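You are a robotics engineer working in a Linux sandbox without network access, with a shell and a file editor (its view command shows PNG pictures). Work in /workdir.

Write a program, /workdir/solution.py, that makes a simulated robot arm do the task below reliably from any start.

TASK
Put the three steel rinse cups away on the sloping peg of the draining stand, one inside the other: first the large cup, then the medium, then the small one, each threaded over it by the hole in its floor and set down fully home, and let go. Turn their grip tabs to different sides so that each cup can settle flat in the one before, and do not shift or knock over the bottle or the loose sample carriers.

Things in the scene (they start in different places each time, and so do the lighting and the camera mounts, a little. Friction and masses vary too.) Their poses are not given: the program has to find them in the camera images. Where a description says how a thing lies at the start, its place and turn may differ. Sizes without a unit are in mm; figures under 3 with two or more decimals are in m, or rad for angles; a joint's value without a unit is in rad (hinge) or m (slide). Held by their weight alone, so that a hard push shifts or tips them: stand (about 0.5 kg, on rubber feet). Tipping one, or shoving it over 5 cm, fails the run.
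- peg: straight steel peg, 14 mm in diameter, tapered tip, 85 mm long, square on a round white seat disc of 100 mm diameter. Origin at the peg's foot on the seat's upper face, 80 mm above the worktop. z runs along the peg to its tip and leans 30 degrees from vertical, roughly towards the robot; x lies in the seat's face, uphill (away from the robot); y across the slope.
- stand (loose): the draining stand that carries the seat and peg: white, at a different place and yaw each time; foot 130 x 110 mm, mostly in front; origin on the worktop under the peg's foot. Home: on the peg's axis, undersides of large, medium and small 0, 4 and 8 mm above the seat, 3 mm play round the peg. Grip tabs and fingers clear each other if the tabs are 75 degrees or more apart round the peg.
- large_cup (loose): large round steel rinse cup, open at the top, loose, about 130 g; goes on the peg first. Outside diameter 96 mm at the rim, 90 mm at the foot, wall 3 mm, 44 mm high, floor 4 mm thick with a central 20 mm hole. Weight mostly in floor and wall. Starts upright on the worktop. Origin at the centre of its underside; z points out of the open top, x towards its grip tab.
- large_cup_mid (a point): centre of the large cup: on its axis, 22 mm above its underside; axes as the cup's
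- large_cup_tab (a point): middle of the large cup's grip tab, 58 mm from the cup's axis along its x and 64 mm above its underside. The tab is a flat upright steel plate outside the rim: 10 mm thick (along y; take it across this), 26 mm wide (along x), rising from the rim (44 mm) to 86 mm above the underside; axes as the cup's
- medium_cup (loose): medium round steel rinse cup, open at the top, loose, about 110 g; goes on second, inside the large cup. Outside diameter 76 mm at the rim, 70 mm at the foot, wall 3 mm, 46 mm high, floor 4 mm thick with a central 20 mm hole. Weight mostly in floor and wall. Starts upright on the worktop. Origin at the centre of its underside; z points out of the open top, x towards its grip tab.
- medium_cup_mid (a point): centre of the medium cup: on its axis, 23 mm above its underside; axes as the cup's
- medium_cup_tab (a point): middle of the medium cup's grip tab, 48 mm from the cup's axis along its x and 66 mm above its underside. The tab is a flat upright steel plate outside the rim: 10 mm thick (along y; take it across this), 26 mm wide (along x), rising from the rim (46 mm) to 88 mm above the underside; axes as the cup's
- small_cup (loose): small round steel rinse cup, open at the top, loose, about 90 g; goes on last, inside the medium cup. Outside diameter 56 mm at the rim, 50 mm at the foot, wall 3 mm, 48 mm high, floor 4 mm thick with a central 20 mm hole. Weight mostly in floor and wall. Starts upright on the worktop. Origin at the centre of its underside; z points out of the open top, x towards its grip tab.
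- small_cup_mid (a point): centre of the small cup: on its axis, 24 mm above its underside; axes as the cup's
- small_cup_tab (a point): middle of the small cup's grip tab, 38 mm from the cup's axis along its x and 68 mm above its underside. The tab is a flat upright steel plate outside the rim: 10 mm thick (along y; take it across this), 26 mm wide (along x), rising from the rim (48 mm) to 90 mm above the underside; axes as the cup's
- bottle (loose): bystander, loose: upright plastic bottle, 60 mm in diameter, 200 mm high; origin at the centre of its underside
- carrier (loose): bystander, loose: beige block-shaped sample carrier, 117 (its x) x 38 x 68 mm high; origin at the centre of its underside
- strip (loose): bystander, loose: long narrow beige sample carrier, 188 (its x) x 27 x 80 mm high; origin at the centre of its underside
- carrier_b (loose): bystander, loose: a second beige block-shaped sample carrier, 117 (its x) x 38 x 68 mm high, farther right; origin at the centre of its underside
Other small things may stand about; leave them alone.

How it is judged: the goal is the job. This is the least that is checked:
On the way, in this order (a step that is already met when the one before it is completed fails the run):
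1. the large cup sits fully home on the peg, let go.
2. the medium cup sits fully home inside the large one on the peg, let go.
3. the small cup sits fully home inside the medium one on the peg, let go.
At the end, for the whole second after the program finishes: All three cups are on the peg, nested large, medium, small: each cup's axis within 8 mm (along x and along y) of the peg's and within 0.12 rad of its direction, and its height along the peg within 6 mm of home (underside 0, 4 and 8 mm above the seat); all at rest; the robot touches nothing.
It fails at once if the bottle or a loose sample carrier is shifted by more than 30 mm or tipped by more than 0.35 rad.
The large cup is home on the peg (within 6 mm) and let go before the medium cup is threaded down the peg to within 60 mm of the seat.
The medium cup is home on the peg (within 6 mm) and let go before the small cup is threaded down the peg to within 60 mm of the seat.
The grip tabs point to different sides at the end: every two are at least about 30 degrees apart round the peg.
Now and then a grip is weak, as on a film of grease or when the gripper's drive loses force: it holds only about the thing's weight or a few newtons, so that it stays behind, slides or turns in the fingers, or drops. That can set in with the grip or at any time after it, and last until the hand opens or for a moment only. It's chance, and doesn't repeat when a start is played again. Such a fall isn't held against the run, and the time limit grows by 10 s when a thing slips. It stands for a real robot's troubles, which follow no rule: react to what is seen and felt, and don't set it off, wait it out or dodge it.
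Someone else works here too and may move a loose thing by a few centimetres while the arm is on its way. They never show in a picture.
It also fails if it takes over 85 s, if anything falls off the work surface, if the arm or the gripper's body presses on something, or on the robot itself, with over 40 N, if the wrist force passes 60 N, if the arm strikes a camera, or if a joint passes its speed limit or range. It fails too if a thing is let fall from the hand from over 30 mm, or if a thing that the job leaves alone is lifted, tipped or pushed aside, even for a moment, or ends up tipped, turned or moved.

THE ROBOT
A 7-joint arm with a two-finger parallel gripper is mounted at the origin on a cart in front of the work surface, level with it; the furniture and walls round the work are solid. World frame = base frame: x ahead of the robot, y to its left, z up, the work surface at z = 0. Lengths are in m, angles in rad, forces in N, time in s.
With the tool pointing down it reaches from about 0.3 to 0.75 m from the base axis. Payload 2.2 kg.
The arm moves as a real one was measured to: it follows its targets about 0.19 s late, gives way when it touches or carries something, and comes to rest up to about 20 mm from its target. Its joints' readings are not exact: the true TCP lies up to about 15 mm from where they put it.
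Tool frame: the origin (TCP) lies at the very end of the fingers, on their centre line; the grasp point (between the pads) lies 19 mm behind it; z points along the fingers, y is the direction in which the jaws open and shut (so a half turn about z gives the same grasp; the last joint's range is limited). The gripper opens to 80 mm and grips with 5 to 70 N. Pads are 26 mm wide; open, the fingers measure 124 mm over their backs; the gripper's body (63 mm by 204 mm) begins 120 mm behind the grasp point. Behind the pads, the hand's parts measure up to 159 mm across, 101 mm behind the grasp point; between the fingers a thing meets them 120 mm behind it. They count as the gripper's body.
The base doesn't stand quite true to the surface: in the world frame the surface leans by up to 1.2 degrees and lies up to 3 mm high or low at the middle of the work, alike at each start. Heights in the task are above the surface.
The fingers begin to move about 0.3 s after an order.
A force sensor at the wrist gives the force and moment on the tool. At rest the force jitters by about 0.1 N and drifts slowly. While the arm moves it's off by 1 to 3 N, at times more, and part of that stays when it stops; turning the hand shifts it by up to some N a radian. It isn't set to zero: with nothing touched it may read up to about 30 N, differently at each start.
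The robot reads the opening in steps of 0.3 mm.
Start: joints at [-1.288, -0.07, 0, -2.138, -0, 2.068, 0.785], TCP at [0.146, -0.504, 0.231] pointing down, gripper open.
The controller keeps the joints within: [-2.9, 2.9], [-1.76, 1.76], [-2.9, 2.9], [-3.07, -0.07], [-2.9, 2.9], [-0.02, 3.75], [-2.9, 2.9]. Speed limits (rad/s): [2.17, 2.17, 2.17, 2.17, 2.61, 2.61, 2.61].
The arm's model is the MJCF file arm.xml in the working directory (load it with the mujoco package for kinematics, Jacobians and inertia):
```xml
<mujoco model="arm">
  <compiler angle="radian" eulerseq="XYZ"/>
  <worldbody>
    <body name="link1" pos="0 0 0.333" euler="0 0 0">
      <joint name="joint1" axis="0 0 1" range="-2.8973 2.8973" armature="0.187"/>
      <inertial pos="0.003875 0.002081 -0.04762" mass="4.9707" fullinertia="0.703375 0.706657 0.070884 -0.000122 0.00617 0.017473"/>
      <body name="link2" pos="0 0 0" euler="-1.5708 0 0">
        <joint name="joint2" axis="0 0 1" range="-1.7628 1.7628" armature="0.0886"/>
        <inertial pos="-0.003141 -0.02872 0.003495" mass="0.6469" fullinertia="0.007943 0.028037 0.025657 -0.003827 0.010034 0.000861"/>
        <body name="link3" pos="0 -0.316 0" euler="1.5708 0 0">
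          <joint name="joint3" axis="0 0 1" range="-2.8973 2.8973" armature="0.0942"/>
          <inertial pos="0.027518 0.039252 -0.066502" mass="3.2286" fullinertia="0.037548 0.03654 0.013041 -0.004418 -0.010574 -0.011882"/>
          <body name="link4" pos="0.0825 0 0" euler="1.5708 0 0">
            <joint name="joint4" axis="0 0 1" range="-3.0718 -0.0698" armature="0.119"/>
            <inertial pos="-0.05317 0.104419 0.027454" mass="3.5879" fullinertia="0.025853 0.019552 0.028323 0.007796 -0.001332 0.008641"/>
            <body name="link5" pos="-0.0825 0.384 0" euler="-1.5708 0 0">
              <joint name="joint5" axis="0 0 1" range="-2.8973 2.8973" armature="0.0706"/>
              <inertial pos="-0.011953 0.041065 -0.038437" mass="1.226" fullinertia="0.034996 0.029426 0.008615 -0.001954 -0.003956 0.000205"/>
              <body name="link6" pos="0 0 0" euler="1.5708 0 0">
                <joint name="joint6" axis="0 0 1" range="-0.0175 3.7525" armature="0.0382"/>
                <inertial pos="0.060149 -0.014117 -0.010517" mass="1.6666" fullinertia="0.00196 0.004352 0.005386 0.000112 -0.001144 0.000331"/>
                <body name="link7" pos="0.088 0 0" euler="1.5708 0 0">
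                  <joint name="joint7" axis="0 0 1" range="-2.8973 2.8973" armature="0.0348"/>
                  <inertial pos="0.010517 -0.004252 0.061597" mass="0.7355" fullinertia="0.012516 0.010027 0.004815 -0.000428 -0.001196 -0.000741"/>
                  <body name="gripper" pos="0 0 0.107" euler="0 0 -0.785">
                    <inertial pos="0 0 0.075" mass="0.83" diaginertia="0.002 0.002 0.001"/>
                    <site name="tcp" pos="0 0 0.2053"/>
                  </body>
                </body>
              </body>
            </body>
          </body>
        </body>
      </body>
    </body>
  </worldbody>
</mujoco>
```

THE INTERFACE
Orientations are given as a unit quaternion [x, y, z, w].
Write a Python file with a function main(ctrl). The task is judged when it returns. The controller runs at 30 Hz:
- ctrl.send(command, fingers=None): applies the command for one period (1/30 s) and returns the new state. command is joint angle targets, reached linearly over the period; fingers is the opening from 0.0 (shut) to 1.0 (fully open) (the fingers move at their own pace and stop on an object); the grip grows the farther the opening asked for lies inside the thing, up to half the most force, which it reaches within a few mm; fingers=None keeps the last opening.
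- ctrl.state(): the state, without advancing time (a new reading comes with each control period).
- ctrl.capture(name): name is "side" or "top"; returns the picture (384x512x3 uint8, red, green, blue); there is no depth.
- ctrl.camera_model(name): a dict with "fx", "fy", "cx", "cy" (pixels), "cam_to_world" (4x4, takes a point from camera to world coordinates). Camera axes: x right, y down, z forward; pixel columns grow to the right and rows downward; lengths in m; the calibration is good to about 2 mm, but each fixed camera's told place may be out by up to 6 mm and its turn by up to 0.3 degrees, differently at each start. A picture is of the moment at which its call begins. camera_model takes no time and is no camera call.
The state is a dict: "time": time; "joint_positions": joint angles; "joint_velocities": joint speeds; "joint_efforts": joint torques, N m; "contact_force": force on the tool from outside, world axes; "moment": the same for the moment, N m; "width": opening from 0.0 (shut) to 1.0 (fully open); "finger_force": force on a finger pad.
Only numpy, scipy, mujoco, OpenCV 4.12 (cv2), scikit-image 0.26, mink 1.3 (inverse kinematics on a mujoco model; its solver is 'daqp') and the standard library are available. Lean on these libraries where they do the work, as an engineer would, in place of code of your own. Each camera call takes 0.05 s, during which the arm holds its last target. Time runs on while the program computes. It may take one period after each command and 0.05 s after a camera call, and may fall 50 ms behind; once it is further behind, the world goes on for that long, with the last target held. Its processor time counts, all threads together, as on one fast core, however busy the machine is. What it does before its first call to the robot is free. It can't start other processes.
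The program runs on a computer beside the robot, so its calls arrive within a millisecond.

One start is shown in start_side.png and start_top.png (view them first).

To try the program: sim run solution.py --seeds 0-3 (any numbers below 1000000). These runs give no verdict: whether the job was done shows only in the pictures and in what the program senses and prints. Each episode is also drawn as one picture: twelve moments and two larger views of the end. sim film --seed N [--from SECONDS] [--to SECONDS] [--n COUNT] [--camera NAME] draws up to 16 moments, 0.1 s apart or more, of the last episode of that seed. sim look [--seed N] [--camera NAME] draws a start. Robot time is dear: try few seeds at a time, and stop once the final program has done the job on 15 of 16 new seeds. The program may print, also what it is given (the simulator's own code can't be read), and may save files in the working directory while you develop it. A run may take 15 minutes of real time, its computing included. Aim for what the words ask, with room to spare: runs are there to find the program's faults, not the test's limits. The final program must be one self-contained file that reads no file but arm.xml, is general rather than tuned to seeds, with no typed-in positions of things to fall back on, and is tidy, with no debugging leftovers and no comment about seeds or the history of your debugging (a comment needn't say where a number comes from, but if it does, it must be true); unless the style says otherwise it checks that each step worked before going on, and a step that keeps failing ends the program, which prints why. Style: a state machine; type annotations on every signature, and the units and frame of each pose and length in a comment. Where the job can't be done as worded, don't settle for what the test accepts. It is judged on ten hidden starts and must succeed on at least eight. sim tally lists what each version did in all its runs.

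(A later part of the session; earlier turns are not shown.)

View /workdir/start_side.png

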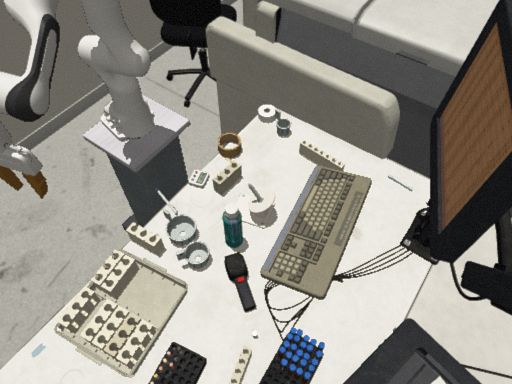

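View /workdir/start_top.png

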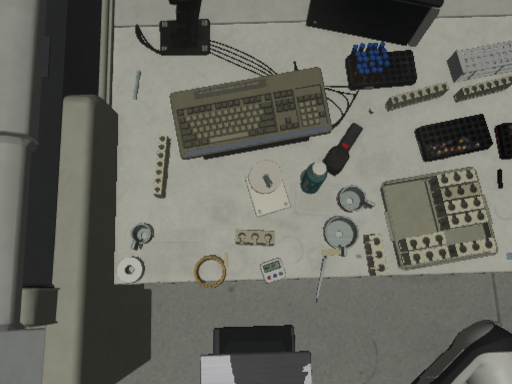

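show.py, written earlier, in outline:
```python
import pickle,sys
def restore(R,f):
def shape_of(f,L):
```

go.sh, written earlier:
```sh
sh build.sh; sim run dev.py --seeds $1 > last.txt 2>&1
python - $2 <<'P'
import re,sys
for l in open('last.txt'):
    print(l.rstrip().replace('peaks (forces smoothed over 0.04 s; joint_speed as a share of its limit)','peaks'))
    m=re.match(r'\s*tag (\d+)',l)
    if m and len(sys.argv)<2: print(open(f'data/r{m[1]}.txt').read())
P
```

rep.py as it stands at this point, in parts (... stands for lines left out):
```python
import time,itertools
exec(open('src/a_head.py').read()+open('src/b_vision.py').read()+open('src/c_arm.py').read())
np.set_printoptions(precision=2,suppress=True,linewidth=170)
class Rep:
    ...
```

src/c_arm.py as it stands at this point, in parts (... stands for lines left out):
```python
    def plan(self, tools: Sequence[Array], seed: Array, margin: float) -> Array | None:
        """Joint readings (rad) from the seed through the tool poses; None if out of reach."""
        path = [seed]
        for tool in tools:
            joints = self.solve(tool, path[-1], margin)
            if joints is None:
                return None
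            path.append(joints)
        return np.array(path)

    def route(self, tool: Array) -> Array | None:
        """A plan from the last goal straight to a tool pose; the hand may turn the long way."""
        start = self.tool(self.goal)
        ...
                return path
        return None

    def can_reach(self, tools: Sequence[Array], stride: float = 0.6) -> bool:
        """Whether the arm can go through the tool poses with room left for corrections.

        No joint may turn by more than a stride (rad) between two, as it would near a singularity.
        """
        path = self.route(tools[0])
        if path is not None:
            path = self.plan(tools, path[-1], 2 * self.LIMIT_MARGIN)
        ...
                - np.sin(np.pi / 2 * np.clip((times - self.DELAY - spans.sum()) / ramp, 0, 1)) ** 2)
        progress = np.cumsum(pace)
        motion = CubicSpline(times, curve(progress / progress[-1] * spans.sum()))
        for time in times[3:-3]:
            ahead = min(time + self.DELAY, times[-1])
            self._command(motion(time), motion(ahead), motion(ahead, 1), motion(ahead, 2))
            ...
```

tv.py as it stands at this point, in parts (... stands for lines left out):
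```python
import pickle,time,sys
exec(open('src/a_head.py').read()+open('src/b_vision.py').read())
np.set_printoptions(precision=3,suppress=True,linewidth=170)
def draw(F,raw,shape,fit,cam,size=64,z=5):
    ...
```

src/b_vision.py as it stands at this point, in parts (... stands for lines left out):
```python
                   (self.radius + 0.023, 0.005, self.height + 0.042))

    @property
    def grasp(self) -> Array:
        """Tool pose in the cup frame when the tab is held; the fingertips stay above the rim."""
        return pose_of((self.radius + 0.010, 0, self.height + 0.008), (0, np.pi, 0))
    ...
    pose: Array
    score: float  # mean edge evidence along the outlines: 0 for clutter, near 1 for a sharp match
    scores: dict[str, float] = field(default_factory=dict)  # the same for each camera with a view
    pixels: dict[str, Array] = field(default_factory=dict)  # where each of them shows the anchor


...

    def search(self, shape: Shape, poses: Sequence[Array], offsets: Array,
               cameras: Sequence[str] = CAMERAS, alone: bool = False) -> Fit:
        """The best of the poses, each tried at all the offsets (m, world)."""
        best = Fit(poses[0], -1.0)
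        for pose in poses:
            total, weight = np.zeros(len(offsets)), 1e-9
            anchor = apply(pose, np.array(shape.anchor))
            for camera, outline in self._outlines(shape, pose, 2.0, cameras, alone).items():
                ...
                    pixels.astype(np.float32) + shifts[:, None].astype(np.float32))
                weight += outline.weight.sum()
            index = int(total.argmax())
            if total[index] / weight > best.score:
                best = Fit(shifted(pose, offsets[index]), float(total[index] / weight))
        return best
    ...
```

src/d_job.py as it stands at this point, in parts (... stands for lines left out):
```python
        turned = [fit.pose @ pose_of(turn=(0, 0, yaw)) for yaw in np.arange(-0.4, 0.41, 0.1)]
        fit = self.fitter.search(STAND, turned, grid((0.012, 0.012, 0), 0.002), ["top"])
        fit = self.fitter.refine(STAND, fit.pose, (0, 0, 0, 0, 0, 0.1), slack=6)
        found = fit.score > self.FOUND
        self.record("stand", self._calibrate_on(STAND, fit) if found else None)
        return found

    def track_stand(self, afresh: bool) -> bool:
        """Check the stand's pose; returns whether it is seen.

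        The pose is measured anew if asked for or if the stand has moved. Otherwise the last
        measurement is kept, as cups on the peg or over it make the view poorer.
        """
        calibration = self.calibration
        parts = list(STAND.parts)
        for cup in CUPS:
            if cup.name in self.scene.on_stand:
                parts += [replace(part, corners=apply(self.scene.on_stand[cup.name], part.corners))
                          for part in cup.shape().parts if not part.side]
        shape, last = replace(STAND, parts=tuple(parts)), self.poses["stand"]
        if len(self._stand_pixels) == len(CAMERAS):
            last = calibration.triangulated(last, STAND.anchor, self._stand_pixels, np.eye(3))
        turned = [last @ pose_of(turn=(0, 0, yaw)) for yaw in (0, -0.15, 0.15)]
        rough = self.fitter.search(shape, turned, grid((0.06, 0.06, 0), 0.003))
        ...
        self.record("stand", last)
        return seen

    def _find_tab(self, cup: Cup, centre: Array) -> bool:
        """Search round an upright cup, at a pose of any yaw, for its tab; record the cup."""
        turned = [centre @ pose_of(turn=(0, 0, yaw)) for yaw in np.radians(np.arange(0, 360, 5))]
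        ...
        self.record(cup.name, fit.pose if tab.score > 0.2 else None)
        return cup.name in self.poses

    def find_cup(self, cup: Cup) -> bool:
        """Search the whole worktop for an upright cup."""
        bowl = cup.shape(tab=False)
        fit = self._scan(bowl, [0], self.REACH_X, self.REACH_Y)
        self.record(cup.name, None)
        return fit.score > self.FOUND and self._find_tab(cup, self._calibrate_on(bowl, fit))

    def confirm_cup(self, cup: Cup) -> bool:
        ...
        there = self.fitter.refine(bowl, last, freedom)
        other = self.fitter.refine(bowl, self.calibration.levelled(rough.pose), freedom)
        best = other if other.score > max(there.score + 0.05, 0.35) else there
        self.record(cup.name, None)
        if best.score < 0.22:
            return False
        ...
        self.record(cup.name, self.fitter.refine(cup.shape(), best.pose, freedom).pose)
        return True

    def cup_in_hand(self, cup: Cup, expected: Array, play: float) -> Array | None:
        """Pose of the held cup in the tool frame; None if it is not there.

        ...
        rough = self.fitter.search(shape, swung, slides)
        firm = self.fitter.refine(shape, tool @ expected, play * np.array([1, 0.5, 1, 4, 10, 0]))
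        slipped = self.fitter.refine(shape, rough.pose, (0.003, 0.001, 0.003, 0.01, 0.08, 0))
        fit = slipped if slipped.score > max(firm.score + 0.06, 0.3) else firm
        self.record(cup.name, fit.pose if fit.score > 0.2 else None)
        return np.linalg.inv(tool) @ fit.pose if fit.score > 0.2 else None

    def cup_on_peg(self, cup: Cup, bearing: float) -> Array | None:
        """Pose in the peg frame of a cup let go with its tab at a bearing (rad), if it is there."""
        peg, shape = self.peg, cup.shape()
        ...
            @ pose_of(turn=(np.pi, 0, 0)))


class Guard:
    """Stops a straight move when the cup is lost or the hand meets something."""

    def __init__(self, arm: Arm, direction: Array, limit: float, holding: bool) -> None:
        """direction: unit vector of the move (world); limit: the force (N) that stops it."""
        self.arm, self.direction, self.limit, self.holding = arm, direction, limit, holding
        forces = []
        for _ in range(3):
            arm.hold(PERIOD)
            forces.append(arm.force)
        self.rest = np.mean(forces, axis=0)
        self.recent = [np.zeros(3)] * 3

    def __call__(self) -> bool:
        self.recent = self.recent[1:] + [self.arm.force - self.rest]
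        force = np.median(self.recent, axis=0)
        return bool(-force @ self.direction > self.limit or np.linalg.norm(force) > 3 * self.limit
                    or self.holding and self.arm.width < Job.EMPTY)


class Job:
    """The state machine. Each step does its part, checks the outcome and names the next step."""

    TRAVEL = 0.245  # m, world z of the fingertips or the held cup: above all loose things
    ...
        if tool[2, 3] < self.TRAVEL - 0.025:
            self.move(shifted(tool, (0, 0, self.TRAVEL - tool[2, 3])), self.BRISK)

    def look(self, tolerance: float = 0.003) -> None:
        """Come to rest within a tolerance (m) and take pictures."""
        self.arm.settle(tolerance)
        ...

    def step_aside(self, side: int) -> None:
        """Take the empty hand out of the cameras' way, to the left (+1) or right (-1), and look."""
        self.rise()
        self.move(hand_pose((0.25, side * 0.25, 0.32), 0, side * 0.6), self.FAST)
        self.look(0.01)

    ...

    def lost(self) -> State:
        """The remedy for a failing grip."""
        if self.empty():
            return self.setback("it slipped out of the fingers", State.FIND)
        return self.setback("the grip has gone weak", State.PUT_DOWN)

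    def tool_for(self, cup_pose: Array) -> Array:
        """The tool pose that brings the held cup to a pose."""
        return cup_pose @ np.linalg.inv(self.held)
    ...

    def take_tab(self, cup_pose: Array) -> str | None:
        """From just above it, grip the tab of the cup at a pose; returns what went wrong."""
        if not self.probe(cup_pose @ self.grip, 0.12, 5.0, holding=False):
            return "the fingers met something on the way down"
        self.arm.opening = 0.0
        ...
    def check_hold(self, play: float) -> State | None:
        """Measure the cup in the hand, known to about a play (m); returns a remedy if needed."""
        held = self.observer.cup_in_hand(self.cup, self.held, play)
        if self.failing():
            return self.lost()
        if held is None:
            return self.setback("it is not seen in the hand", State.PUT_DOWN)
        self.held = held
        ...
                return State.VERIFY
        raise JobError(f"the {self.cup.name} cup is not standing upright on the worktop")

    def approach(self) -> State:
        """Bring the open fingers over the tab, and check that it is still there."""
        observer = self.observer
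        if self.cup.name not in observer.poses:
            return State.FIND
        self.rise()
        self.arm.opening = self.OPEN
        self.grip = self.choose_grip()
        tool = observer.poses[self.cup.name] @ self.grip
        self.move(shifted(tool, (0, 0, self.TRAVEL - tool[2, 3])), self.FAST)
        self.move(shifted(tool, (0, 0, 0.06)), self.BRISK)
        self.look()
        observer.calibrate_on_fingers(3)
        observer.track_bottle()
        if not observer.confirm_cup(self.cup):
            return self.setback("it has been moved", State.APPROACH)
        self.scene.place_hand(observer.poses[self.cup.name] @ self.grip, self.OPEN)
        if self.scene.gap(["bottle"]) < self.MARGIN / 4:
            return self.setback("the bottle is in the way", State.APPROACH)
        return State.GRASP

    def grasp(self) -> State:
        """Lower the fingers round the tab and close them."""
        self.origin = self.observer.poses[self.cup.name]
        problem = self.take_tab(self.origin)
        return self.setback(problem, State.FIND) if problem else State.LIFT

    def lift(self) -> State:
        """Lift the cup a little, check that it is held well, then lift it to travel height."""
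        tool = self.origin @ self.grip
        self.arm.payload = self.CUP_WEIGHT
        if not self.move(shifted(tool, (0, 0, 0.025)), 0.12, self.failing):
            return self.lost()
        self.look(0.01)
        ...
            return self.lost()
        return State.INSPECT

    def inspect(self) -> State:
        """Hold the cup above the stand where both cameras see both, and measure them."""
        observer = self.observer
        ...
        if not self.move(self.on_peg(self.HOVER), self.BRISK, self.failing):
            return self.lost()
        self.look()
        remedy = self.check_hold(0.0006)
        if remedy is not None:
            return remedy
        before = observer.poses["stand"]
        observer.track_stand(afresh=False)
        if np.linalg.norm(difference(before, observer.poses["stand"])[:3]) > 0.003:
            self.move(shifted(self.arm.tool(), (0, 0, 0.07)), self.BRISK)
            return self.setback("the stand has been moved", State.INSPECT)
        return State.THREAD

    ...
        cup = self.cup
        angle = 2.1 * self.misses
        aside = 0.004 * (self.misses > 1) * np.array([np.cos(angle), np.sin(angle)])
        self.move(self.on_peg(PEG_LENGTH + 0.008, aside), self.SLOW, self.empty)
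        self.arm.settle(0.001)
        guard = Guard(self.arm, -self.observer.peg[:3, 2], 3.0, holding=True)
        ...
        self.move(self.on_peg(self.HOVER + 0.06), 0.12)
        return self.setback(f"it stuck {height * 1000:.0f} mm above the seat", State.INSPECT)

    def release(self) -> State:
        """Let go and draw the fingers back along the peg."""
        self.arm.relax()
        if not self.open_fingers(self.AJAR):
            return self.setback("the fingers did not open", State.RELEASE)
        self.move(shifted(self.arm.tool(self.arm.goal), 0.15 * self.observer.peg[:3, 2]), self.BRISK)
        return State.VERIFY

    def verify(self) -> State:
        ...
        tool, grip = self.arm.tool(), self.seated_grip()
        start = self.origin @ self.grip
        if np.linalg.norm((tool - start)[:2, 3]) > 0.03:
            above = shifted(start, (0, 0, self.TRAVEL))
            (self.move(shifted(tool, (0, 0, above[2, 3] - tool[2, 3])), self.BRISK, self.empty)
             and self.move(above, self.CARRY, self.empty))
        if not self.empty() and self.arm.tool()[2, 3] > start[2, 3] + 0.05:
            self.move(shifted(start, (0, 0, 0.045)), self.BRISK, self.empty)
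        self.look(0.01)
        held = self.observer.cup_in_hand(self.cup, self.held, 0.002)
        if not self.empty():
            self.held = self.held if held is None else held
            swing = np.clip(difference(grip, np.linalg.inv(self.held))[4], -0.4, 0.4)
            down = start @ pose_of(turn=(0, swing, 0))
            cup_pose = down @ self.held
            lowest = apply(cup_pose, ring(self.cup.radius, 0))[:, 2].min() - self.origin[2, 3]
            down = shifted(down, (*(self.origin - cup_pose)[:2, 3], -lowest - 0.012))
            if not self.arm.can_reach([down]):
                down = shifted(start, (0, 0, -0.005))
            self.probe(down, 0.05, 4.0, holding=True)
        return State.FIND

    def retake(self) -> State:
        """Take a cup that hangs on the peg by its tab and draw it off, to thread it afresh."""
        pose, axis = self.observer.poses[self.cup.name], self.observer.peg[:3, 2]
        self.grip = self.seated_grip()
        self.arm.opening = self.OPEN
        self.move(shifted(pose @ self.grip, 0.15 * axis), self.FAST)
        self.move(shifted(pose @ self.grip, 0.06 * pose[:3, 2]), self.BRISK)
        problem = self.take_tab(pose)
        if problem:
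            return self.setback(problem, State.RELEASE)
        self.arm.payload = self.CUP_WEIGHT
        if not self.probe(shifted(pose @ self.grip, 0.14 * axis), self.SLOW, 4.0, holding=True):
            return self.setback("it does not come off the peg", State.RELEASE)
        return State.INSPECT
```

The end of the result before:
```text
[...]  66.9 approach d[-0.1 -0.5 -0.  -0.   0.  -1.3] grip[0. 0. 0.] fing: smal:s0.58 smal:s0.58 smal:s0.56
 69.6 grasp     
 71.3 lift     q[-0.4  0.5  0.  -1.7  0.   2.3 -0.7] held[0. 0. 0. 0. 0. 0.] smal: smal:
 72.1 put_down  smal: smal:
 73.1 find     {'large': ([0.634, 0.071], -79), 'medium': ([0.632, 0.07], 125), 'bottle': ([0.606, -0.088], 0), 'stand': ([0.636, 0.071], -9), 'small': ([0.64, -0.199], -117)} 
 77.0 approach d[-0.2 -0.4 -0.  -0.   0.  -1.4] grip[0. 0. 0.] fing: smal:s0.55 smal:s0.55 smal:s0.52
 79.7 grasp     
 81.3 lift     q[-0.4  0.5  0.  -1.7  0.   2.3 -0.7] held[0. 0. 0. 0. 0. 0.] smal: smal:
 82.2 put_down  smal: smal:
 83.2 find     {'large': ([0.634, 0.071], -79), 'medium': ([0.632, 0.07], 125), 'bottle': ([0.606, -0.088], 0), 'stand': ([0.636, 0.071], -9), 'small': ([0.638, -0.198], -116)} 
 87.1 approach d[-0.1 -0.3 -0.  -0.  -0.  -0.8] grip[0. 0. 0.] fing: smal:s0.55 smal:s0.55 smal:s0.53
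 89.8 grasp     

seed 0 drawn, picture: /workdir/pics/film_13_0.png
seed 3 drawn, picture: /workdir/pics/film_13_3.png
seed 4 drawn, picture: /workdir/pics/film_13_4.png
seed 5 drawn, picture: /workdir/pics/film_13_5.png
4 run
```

```bash
cd /workdir; cat > t9.py <<'E'
from show import *
np.set_printoptions(precision=2,suppress=True,linewidth=200)
R=pickle.load(open('data/r338363.pkl','rb'))
T=[tile(R,f,48,8) for f in R['fits'] if 46<R['looks'][f['look']]['s']['time']<47 and f['body']=='small']
R2=pickle.load(open('data/r312225.pkl','rb'))
T+=[tile(R2,f,48,8) for f in R2['fits'] if 39<R2['looks'][f['look']]['s']['time']<42.2 and f['body']=='small'][2:4]
cv2.imwrite('pics/p.png',np.vstack([np.hstack(T[:2]),np.hstack(T[2:])])[...,::-1])
for z in R['steps']:
    if 44<z[2]['time']<50.5 and z[2]['finger_force']<33: print(z[2]['time'],z[2]['finger_force'])
for z in R2['steps']:
    if 61.4<z[2]['time']<63.2: print(round(z[2]['time'],2),round(z[2]['finger_force'],1),round(z[2]['width']*80,1),end=' | ')
E
python t9.py
```

View /workdir/pics/p.png

```text
61.41 0.0 32.7 | 61.44 0.0 29.7 | 61.48 0.0 26.8 | 61.51 0.0 23.5 | 61.54 0.0 20.3 | 61.58 0.0 17.1 | 61.61 0.0 13.8 | 61.64 1.6 10.6 | 61.67 35.0 8.2 | 61.71 35.0 8.2 | 61.74 35.0 8.2 | 61.77 35.0 8.2 | 61.81 35.0 8.2 | 61.84 35.0 8.2 | 61.88 35.0 8.2 | 61.91 35.0 8.2 | 61.94 35.0 8.2 | 61.98 35.0 8.2 | 62.01 35.0 8.2 | 62.04 35.0 8.2 | 62.08 35.0 8.2 | 62.11 35.0 8.2 | 62.14 26.0 8.5 | 62.17 10.5 9.4 | 62.21 8.2 9.4 | 62.24 35.0 8.2 | 62.27 35.0 8.2 | 62.41 35.0 8.2 | 62.44 35.0 8.2 | 62.48 35.0 8.2 | 62.51 35.0 8.2 | 62.54 35.0 8.2 | 62.58 35.0 8.2 | 62.61 35.0 8.2 | 62.64 35.0 8.2 | 62.67 35.0 8.2 | 62.71 35.0 8.2 | 62.74 35.0 8.2 | 62.77 35.0 8.2 | 62.81 35.0 8.2 | 62.84 35.0 8.2 | 62.88 35.0 8.2 | 62.91 35.0 8.2 | 62.94 35.0 8.2 | 62.98 35.0 8.2 | 63.01 35.0 8.2 | 63.04 35.0 8.2 | 63.08 35.0 8.2 | 63.11 35.0 8.2 | 63.14 35.0 8.2 | 63.17 35.0 8.2 |
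```

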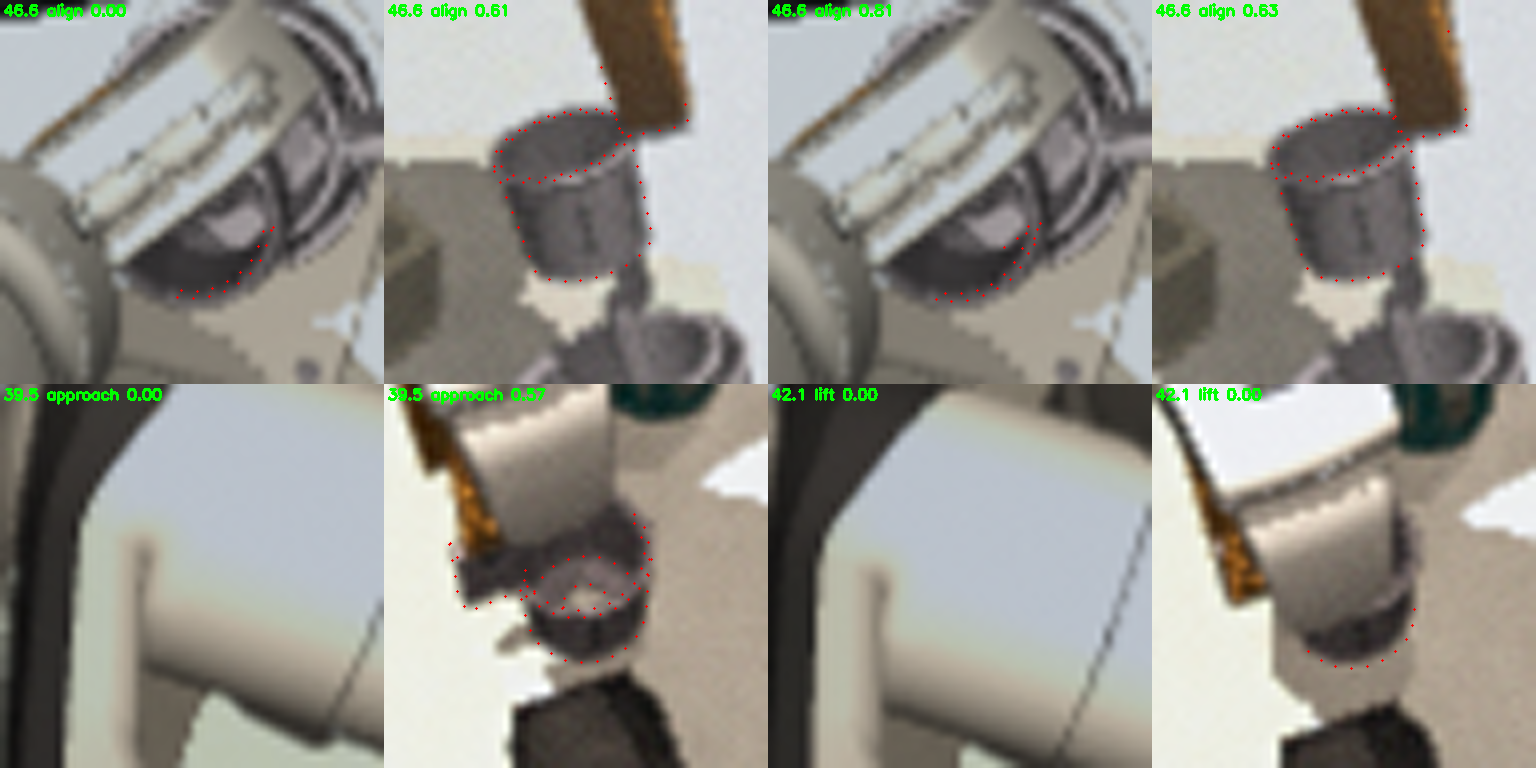

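```bash
cd /workdir; python - <<'E'
def sub(s,a,b,n=1):
    assert s.count(a)>=1,a
    return s.replace(a,b) if n==0 else s.replace(a,b,n)
def cut(s,a,b,new):
    i=s.index(a);j=s.index(b,i);return s[:i]+new+s[j:]
s=open('src/c_arm.py').read()
s=cut(s,"        for time in times[3:-3]:","    def relax",'''        time, rate, stopped = 0.0, 1.0, False
        while time < times[-4] and rate > 0:
            ahead = min(time + rate * self.DELAY, times[-1])
            self._command(motion(time), motion(ahead), rate * motion(ahead, 1),
                          rate ** 2 * motion(ahead, 2))
            stopped = stopped or (stop is not None and stop())
            if stopped:  # a slow move ends at once, a fast one brakes along its path
                rate -= 1.0 if speed < 0.15 else 0.15
            time += rate * PERIOD
        if stopped:
            self.relax()
        else:
            self.goal = path[-1]
        return not stopped

''')
s=cut(s,"    def route(","    def can_reach",'''    def route(self, tools: Sequence[Array]) -> Array | None:
        """A plan from the last goal in straight lines through the tool poses.

        On the first stretch the hand turns the long way round if its joint's range demands it.
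        """
        start = self.tool(self.goal)
        onward = [pose for ends in itertools.pairwise(tools) for pose in line(*ends)]
        for turns in (0, -1 if difference(start, tools[0])[5] > 0 else 1):
            path = self.plan(line(start, tools[0], turns) + onward, self.goal, self.LIMIT_MARGIN)
            if path is not None and np.abs(np.diff(path, axis=0)).max() < 0.6:
                return path
        return None

''')
s=sub(s,"self.route(tools[0])","self.route(tools[:1])")
open('src/c_arm.py','w').write(s)

s=open('src/b_vision.py').read()
s=sub(s,"            if total[index] / weight > best.score:","            if weight > 0 and total[index] / weight > best.score:")
s=sub(s,"np.zeros(len(offsets)), 1e-9","np.zeros(len(offsets)), 0.0")
s=sub(s,'each tried at all the offsets (m, world)."""','each tried at all the offsets (m, world); score -1 if hidden."""')
s=sub(s,"# where each of them shows the anchor","# the anchor, in those with a good view")
open('src/b_vision.py','w').write(s)

s=open('src/d_job.py').read()
s=cut(s,"    def _find_tab","    def find_cup",'''    def _find_tab(self, cup: Cup, centre: Array, yaw_known: bool) -> Array | None:
        """Pose of an upright cup whose bowl was found at a pose, by a search round it for the tab.

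        A known yaw is given up only if the tab is in view there and fits another much better.
        """
        shape, still = cup.shape(bowl=False), np.zeros((1, 3))
        turned = [centre @ pose_of(turn=(0, 0, yaw)) for yaw in np.radians(np.arange(0, 360, 5))]
        best = self.fitter.search(shape, turned, still)
        if yaw_known:
            score = self.fitter.search(shape, [centre], still).score
            if score < -0.5 or best.score < max(score + 0.2, 0.4):
                return self.fitter.refine(cup.shape(), centre, (0.002, 0.002, 0, 0, 0, 0.03)).pose
        if best.score < 0.2:
            return None
        return self.fitter.refine(cup.shape(), best.pose, (0.002, 0.002, 0, 0, 0, 0.1)).pose

''')
s=cut(s,"        self.record(cup.name, None)\n        return fit.score > self.FOUND","    def cup_in_hand",'''        found = fit.score > self.FOUND
        self.record(cup.name, self._find_tab(cup, self._calibrate_on(bowl, fit), False) if found else None)
        return cup.name in self.poses

    def track_cup(self, cup: Cup) -> bool:
        """Measure a cup on the worktop again, following it if it has moved; False if it is gone."""
        bowl, last = cup.shape(tab=False), self.calibration.levelled(self.poses[cup.name])
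        freedom = (0.002, 0.002, 0, 0, 0, 0)
        rough = self.fitter.search(bowl, [last], grid((0.06, 0.06, 0), 0.003))
        there = self.fitter.refine(bowl, last, freedom)
        other = self.fitter.refine(bowl, self.calibration.levelled(rough.pose), freedom)
        fit = other if other.pixels and other.score > max(there.score + 0.05, 0.35) else there
        if fit.pixels:
            self.record(cup.name, self._find_tab(cup, fit.pose, True) if fit.score > 0.22 else None)
        else:  # hidden by the arm
            self.record(cup.name, last)
        return cup.name in self.poses

''')
s=cut(s,"        fit = slipped if slipped","    def cup_on_peg",'''        change = difference(firm.pose, slipped.pose)
        distinct = np.linalg.norm(change[:3]) > 0.005 or np.linalg.norm(change[3:]) > 0.1
        better = bool(slipped.pixels) and slipped.score > max(firm.score + 0.06, 0.3)
        fit = slipped if distinct and better else firm
        if not fit.pixels:  # hidden by the arm
            fit = Fit(tool @ expected, 1.0)
        self.record(cup.name, fit.pose if fit.score > 0.2 else None)
        return np.linalg.inv(tool) @ fit.pose if fit.score > 0.2 else None

''')
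s=cut(s,"class Guard:","class Job:",'''class Guard:
    """A stop condition for a straight move: the hand meets something, or another test is true."""

    def __init__(self, arm: Arm, direction: Array, limit: float,
                 also: Callable[[], bool] | None = None) -> None:
        """direction: unit vector of the move (world); limit: the force (N) that stops it."""
        self.arm, self.direction, self.limit, self.also = arm, direction, limit, also
        forces = []
        for _ in range(3):
            arm.hold(PERIOD)
            forces.append(arm.force)
        self.rest = np.mean(forces, axis=0)
        self.recent = [np.zeros(3)] * 3

    def __call__(self) -> bool:
        self.recent = self.recent[1:] + [self.arm.force - self.rest]
        force = np.median(self.recent, axis=0)
        return bool(-force @ self.direction > self.limit or np.linalg.norm(force) > 3 * self.limit
                    or (self.also is not None and self.also()))


''')
s=cut(s,"    def move(","    def look(self, tol",'''    def move(self, tool: Array, speed: float, stop: Callable[[], bool] | None = None,
             via: Sequence[Array] = ()) -> bool:
        """Move to a tool pose, straight or via others, at a speed (m/s); False if stopped."""
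        path = self.arm.route([*via, tool])
        if path is None:
            raise JobError(f"the arm cannot reach {np.round(tool[:3, 3], 3)}")
        return self.arm.follow(path, speed, stop)

    def probe(self, tool: Array, speed: float, limit: float,
              stop: Callable[[], bool] | None = None) -> bool:
        """Like move, but also stop on meeting a force (N)."""
        way = tool[:3, 3] - self.arm.tool()[:3, 3]
        return self.move(tool, speed, Guard(self.arm, way / np.linalg.norm(way), limit, stop))

    def rise(self, height: float, stop: Callable[[], bool] | None = None) -> None:
        """Raise the fingertips straight up to a height (m, world z), unless they are about there."""
        tool = self.arm.tool(self.arm.goal)
        if tool[2, 3] < height - 0.01:
            self.move(shifted(tool, (0, 0, height - tool[2, 3])), self.BRISK, stop)

    def withdraw(self, distance: float, height: float) -> None:
        """Draw the hand a distance (m) up the peg's axis, then up to a height (m, world z)."""
        clear = shifted(self.arm.tool(self.arm.goal), distance * self.observer.peg[:3, 2])
        self.move(shifted(clear, (0, 0, max(height - clear[2, 3], 0.02))), self.BRISK, via=[clear])

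''')
s=sub(s,"        self.rise()\n        self.move(hand_pose((0.25","        self.rise(self.TRAVEL)\n        self.move(hand_pose((0.25")
s=cut(s,"    def lost(","    def tool_for",'''    def faltered(self, resume: State) -> State:
        """After a move was stopped by a failing grip: resume only if the cup is still held well."""
        self.look(0.01)
        return self.check_hold(0.002) or self.setback("the grip faltered", resume)

''')
s=sub(s,'''        if self.failing():
            return self.lost()
''','''        if self.empty():
            return self.setback("it slipped out of the fingers", State.FIND)
        if self.failing():
            return self.setback("the grip has gone weak", State.PUT_DOWN)
''')
s=sub(s,", 5.0, holding=False)",", 5.0)")
s=sub(s,'''            gaps = []
            for tool in tools:
                self.scene.place_hand(tool, self.AJAR)
                gaps.append(self.scene.gap(("bottle", "partition")))
''','''            gaps = []
            for tool in tools:
                self.scene.place_hand(tool, self.AJAR)
                self.scene.place(self.cup.name, tool @ self.held)
                gaps.append(self.scene.gap(("bottle", "partition"), self.cup))
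''')
s=cut(s,"    def approach(","    def grasp(",'''    def approach(self) -> State:
        """Bring the open fingers over the tab, and check that it is still there."""
        observer, cup = self.observer, self.cup
        if cup.name not in observer.poses:
            return State.FIND
        self.arm.opening = self.OPEN
        self.grip = self.choose_grip()
        aim = observer.poses[cup.name] @ self.grip
        hover = shifted(aim, (0, 0, 0.06))
        self.rise(hover[2, 3])
        offset = difference(self.arm.tool(), hover)
        if np.linalg.norm(offset[:2]) > 0.05 or np.linalg.norm(offset[3:]) > 0.3:
            self.rise(self.TRAVEL)
            self.move(shifted(aim, (0, 0, self.TRAVEL - aim[2, 3])), self.FAST)
        self.move(hover, self.BRISK)
        self.look()
        observer.calibrate_on_fingers(3)
        observer.track_bottle()
        if not observer.track_cup(cup):
            return self.setback("it is not where it was", State.FIND)
        tool = observer.poses[cup.name] @ self.grip
        if np.linalg.norm((tool - aim)[:2, 3]) > 0.010:
            return self.setback("it has been moved", State.APPROACH)
        self.scene.place_hand(tool, self.OPEN)
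        if self.scene.gap(["bottle"]) < self.MARGIN / 4:
            return self.setback("the bottle is in the way", State.APPROACH)
        return State.GRASP

''')
s=sub(s,'''        if not self.probe(cup_pose @ self.grip, 0.12, 5.0):''','''        tool = cup_pose @ self.grip
        guard = Guard(self.arm, -cup_pose[:3, 2], 5.0)
        if not self.move(tool, 0.12, guard, via=[shifted(tool, 0.04 * cup_pose[:3, 2])]):''')
s=cut(s,"        if not self.move(shifted(tool, (0, 0, 0.025))","    def inspect",'''        if self.arm.tool()[2, 3] < tool[2, 3] + 0.02:
            if not self.move(shifted(tool, (0, 0, 0.025)), 0.12, self.failing):
                return self.faltered(State.LIFT)
            self.look(0.01)
            remedy = self.check_hold(0.002)
            if remedy is not None:
                return remedy
        if not self.move(shifted(tool, (0, 0, self.TRAVEL)), self.BRISK, self.failing):
            return self.faltered(State.LIFT)
        return State.INSPECT

''')
s=sub(s,"return self.lost()","return self.faltered(State.INSPECT)");s=sub(s,"return self.lost()","return self.faltered(State.ALIGN)")
s=sub(s,"self.check_hold(0.0006)","self.check_hold(0.001)")
s=sub(s,"            self.move(shifted(self.arm.tool(), (0, 0, 0.07)), self.BRISK)\n","            self.rise(self.arm.tool()[2, 3] + 0.07)\n")
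s=cut(s,"        self.move(self.on_peg(PEG_LENGTH + 0.008","    def release",'''        above = self.move(self.on_peg(PEG_LENGTH + 0.008, aside), self.SLOW, self.failing)
        self.arm.settle(0.001)
        guard = Guard(self.arm, -self.observer.peg[:3, 2], 3.0, self.failing)
        if above and self.move(self.on_peg(PEG_LENGTH - 0.014, aside), 0.035, guard):
            guard.also = self.empty  # now that it is on the peg, a weak grip will do
            if self.move(self.on_peg(cup.home + 0.007), self.SLOW, guard):
                self.move(self.on_peg(cup.home - 0.007), self.CREEP, guard)
        height = (np.linalg.inv(self.observer.peg) @ self.arm.tool() @ self.held)[2, 3]
        if height < cup.home + 0.015 or self.empty():
            return State.RELEASE
        self.misses += 1
        self.move(self.on_peg(self.HOVER), 0.12)
        self.rise(self.TRAVEL + 0.02)
        return self.setback(f"it stopped {height * 1000:.0f} mm above the seat", State.INSPECT)

''')
s=sub(s,"        self.move(shifted(self.arm.tool(self.arm.goal), 0.15 * self.observer.peg[:3, 2]), self.BRISK)\n","        self.withdraw(0.07, self.TRAVEL)\n")
s=cut(s,"            above = shifted(start, (0, 0, self.TRAVEL))","        if not self.empty() and",'''            self.rise(start[2, 3] + self.TRAVEL, self.empty)
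            if not self.empty():
                self.move(shifted(start, (0, 0, self.TRAVEL)), self.CARRY, self.empty)
''')
s=sub(s,'''        if not self.empty():
            self.held = self.held if held is None else held
''','''        if self.empty():
            return State.FIND
        self.held = self.held if held is None else held
''')
s=cut(s,"            swing = np.clip","    def retake",'''        swing = np.clip(difference(grip, np.linalg.inv(self.held))[4], -0.4, 0.4)
        down = start @ pose_of(turn=(0, swing, 0))
        cup_pose = down @ self.held
        lowest = apply(cup_pose, ring(self.cup.radius, 0))[:, 2].min() - self.origin[2, 3]
        down = shifted(down, (*(self.origin - cup_pose)[:2, 3], -lowest - 0.012))
        self.probe(down if self.arm.can_reach([down]) else shifted(start, (0, 0, -0.005)),
                   0.05, 4.0, self.empty)
        if not self.open_fingers(self.OPEN):
            raise JobError("the fingers do not open")
        self.observer.record(self.cup.name, self.origin)
        return State.APPROACH

''')
s=sub(s,"        self.move(shifted(pose @ self.grip, 0.15 * axis), self.FAST)\n        self.move(shifted(pose @ self.grip, 0.06 * pose[:3, 2]), self.BRISK)\n","""        hover = shifted(pose @ self.grip, 0.06 * pose[:3, 2])
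        self.move(shifted(hover, (0, 0, 0.07)), self.FAST)
        self.move(hover, self.BRISK)
""")
s=sub(s,"0.14 * axis), self.SLOW, 4.0, holding=True):","(self.HOVER - height) * axis), self.SLOW, 4.0,\n                          self.empty):")
s=sub(s,"        if not self.probe(shifted(pose @ self.grip, (self","        height = (pose - self.observer.peg)[:3, 3] @ axis\n        if not self.probe(shifted(pose @ self.grip, (self")
s=sub(s,'''State.RELEASE)
        return State.INSPECT''','''State.RELEASE)
        self.rise(self.TRAVEL + 0.02)
        return State.INSPECT''')
open('src/d_job.py','w').write(s)
E
cat > brief.py <<'E'
import re,sys
for l in open('last.txt'):
    m=re.match(r'\s*tag (\d+)',l)
    if m:
        print('   tag',m[1])
        for k in open(f'data/r{m[1]}.txt'):
            if re.search('thread|verify|survey',k): print('   ',k.rstrip()[:200])
    elif 'drawn' not in l and 'printed' not in l: print(l.rstrip().replace('peaks (forces smoothed over 0.04 s; joint_speed as a share of its limit)','peaks'))
E
sh go.sh 0,5-9 q >/dev/null; python brief.py
```

```text
seed 0: ran (57.13 s, 2.63 s of it while the program computed)
  peaks: {'wrist_N': 5.88, 'joint_speed': 0.66}
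   tag 336249
      0.0 survey   {'bottle': ([0.618, -0.176], 0), 'stand': ([0.569, -0.014], -18), 'large': ([0.522, -0.242], -155), 'medium': ([0.412, 0.251], 122), 'small': ([0.592, -0.343], 144)}
     14.7 thread   at[ 1.1  0.3 -1.6] Fmax[0.7 0.8 3.9] Fend[-0.5 -0.2  3.5]
     20.0 verify   pos[-2.6 -0.4  0.8] tilt0.8 b-55 larg:s0.60
     33.0 thread   at[0.4 0.9 3.7] Fmax[0.9 0.8 4.2] Fend[-0.8  0.   3.9]
     38.1 verify   pos[-2.7  1.8  4.4] tilt1.0 b58 medi:t0.46/s0.46
     49.9 thread   at[-0.   0.2  5.6] Fmax[1.8 1.  8.4] Fend[-1.2 -0.8  5.9]
     55.4 verify   pos[-3.4  1.9  7.4] tilt0.2 b-168 smal:t0.45/s0.36
seed 5: ran (54.2 s, 2.53 s of it while the program computed)
  peaks: {'wrist_N': 7.72, 'joint_speed': 0.66}
   tag 312225
      0.0 survey   {'bottle': ([0.61, -0.092], 0), 'stand': ([0.633, 0.071], -11), 'large': ([0.532, -0.204], 124), 'medium': ([0.573, 0.2], 160), 'small': ([0.649, -0.197], -119)}
     14.1 thread   at[ 1.5 -0.   1. ] Fmax[1.2 0.8 4.2] Fend[ 0.1 -0.3  3.9]
     19.3 verify   pos[ 0.5 -1.1  2.4] tilt1.6 b-67 larg:s0.57
     29.8 thread   at[0.2 0.7 4.9] Fmax[1.3 1.  5.2] Fend[-1.2 -0.6  4.2]
     34.9 verify   pos[-0.5 -0.6  4.8] tilt0.1 b139 medi:t0.57/s0.36
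     47.6 thread   at[1.2 1.1 8.9] Fmax[0.7 0.7 4.7] Fend[-0.2 -0.2  4.6]
     52.7 verify   pos[ 0.2 -1.9  9.8] tilt0.5 b136 smal:s0.45
seed 6: ran (67.1 s, 3.43 s of it while the program computed)
  peaks: {'wrist_N': 5.48, 'joint_speed': 0.72}
    medium cup: it has slipped in the fingers; next: put_down
    medium cup: it stopped 38 mm above the seat; next: inspect
    medium cup: it stopped 38 mm above the seat; next: inspect
    small cup: the grip faltered; next: lift
    Stopped: the arm cannot reach [0.4 0.1 0.3]
   tag 319987
      0.0 survey   {'bottle': ([0.666, -0.18], 0), 'stand': ([0.574, 0.091], -4), 'large': ([0.599, -0.3], 148), 'medium': ([0.524, -0.192], -120), 'small': ([0.598, 0.239], -170)}
     15.2 thread   at[ 0.9 -0.2 -2.7] Fmax[0.9 1.1 5.3] Fend[-0.7 -0.5  4.9]
     20.6 verify   pos[-4.1  0.6  0.4] tilt0.4 b-3 larg:t0.67/s0.57
     36.7 thread   at[ 32.6   0.2 164.6] Fmax[2.2 1.5 6.1] Fend[-0.2  0.2 -0.1]
     43.9 thread   at[ 33.7   0.2 166.5] Fmax[1.4 2.6 4.8] Fend[-0.6 -0.1 -0. ]
     51.2 thread   at[-0.3  0.1  3.9] Fmax[2.3 0.8 7.8] Fend[-1.7 -0.7  5.9]
     56.7 verify   pos[-1.3 -2.   5.1] tilt1.0 b156 medi:t0.52/s0.35
seed 7: ran (54.33 s, 2.73 s of it while the program computed)
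  peaks: {'wrist_N': 4.59, 'joint_speed': 0.66}
   tag 337490
      0.0 survey   {'bottle': ([0.71, -0.156], 0), 'stand': ([0.62, 0.061], -10), 'large': ([0.561, -0.339], -149), 'medium': ([0.609, -0.133], 167), 'small': ([0.551, 0.33], -180)}
     15.4 thread   at[1.3 0.4 0.8] Fmax[1.  0.5 3.6] Fend[-0.1 -0.3  3.1]
     20.6 verify   pos[ 1.3 -1.4  3.2] tilt0.5 b1 larg:s0.58
     30.8 thread   at[0.3 0.8 3.8] Fmax[0.8 0.6 4.8] Fend[-0.8 -0.4  4.4]
     36.0 verify   pos[-0.2 -0.4  3.5] tilt0.8 b148 medi:t0.56/s0.33
     47.6 thread   at[0.4 0.3 7.7] Fmax[0.8 1.1 6.9] Fend[-0.8 -1.1  5.8]
     52.7 verify   pos[-1.8 -2.5  8.5] tilt0.6 b143 smal:t0.53/s0.54
seed 8: ran (53.28 s, 2.82 s of it while the program computed)
  peaks: {'wrist_N': 4.8, 'joint_speed': 0.66}; upsets: ['large_cup was moved 16 mm at 6.3 s']
    large cup: it has been moved; next: approach
   tag 311249
      0.0 survey   {'bottle': ([0.666, -0.156], 0), 'stand': ([0.623, 0.099], 13), 'large': ([0.56, -0.09], 175), 'medium': ([0.501, -0.26], 162), 'small': ([0.594, 0.255], 155)}
     15.6 thread   at[ 0.8 -0.5 -0.2] Fmax[0.8 0.9 3.8] Fend[-0.   0.   3.7]
     20.9 verify   pos[-2.8  0.5  0.7] tilt0.5 b-85 larg:t0.70/s0.60
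     31.4 thread   at[0.7 0.1 2.6] Fmax[0.8 0.9 5.1] Fend[-0.8  0.1  5. ]
     36.6 verify   pos[-2.9 -0.2  1.3] tilt0.8 b109 medi:t0.54/s0.44
     46.5 thread   at[ 0.9 -0.3  7.2] Fmax[1.6 0.6 7.5] Fend[-1.1  0.   5.8]
     51.8 verify   pos[-2.6 -0.   6.8] tilt0.5 b-167 smal:t0.53/s0.41
seed 9: ran (66.45 s, 3.45 s of it while the program computed)
  peaks: {'wrist_N': 4.25, 'joint_speed': 0.66}; upsets: ['large_cup was moved 22 mm at 6.3 s']
    large cup: it has been moved; next: approach
    large cup: it has been moved; next: approach
    large cup: the fingers did not close on the tab; next: find
   tag 309878
      0.0 survey   {'bottle': ([0.63, -0.16], 0), 'stand': ([0.677, -0.003], 11), 'large': ([0.587, 0.175], -140), 'medium': ([0.466, -0.128], 150), 'small': ([0.563, -0.237], -139)}
     28.0 thread   at[ 0.7 -0.7  0.2] Fmax[1.1 0.9 3.5] Fend[-0.4  0.2  3.5]
     33.2 verify   pos[-2.8 -0.5  1.6] tilt0.3 b-64 larg:t0.56/s0.59
     43.7 thread   at[ 1.1 -0.5  5.6] Fmax[0.8 1.  5. ] Fend[-0.6  0.3  5. ]
     48.8 verify   pos[-2.4 -0.6  3.2] tilt0.4 b109 medi:t0.66/s0.49
     59.6 thread   at[ 0.3 -0.7  7.9] Fmax[1.3 0.7 5.8] Fend[-1.1  0.4  5.5]
     64.9 verify   pos[-2.7 -0.3  6.9] tilt1.2 b-158 smal:t0.52/s0.43
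6 run
```

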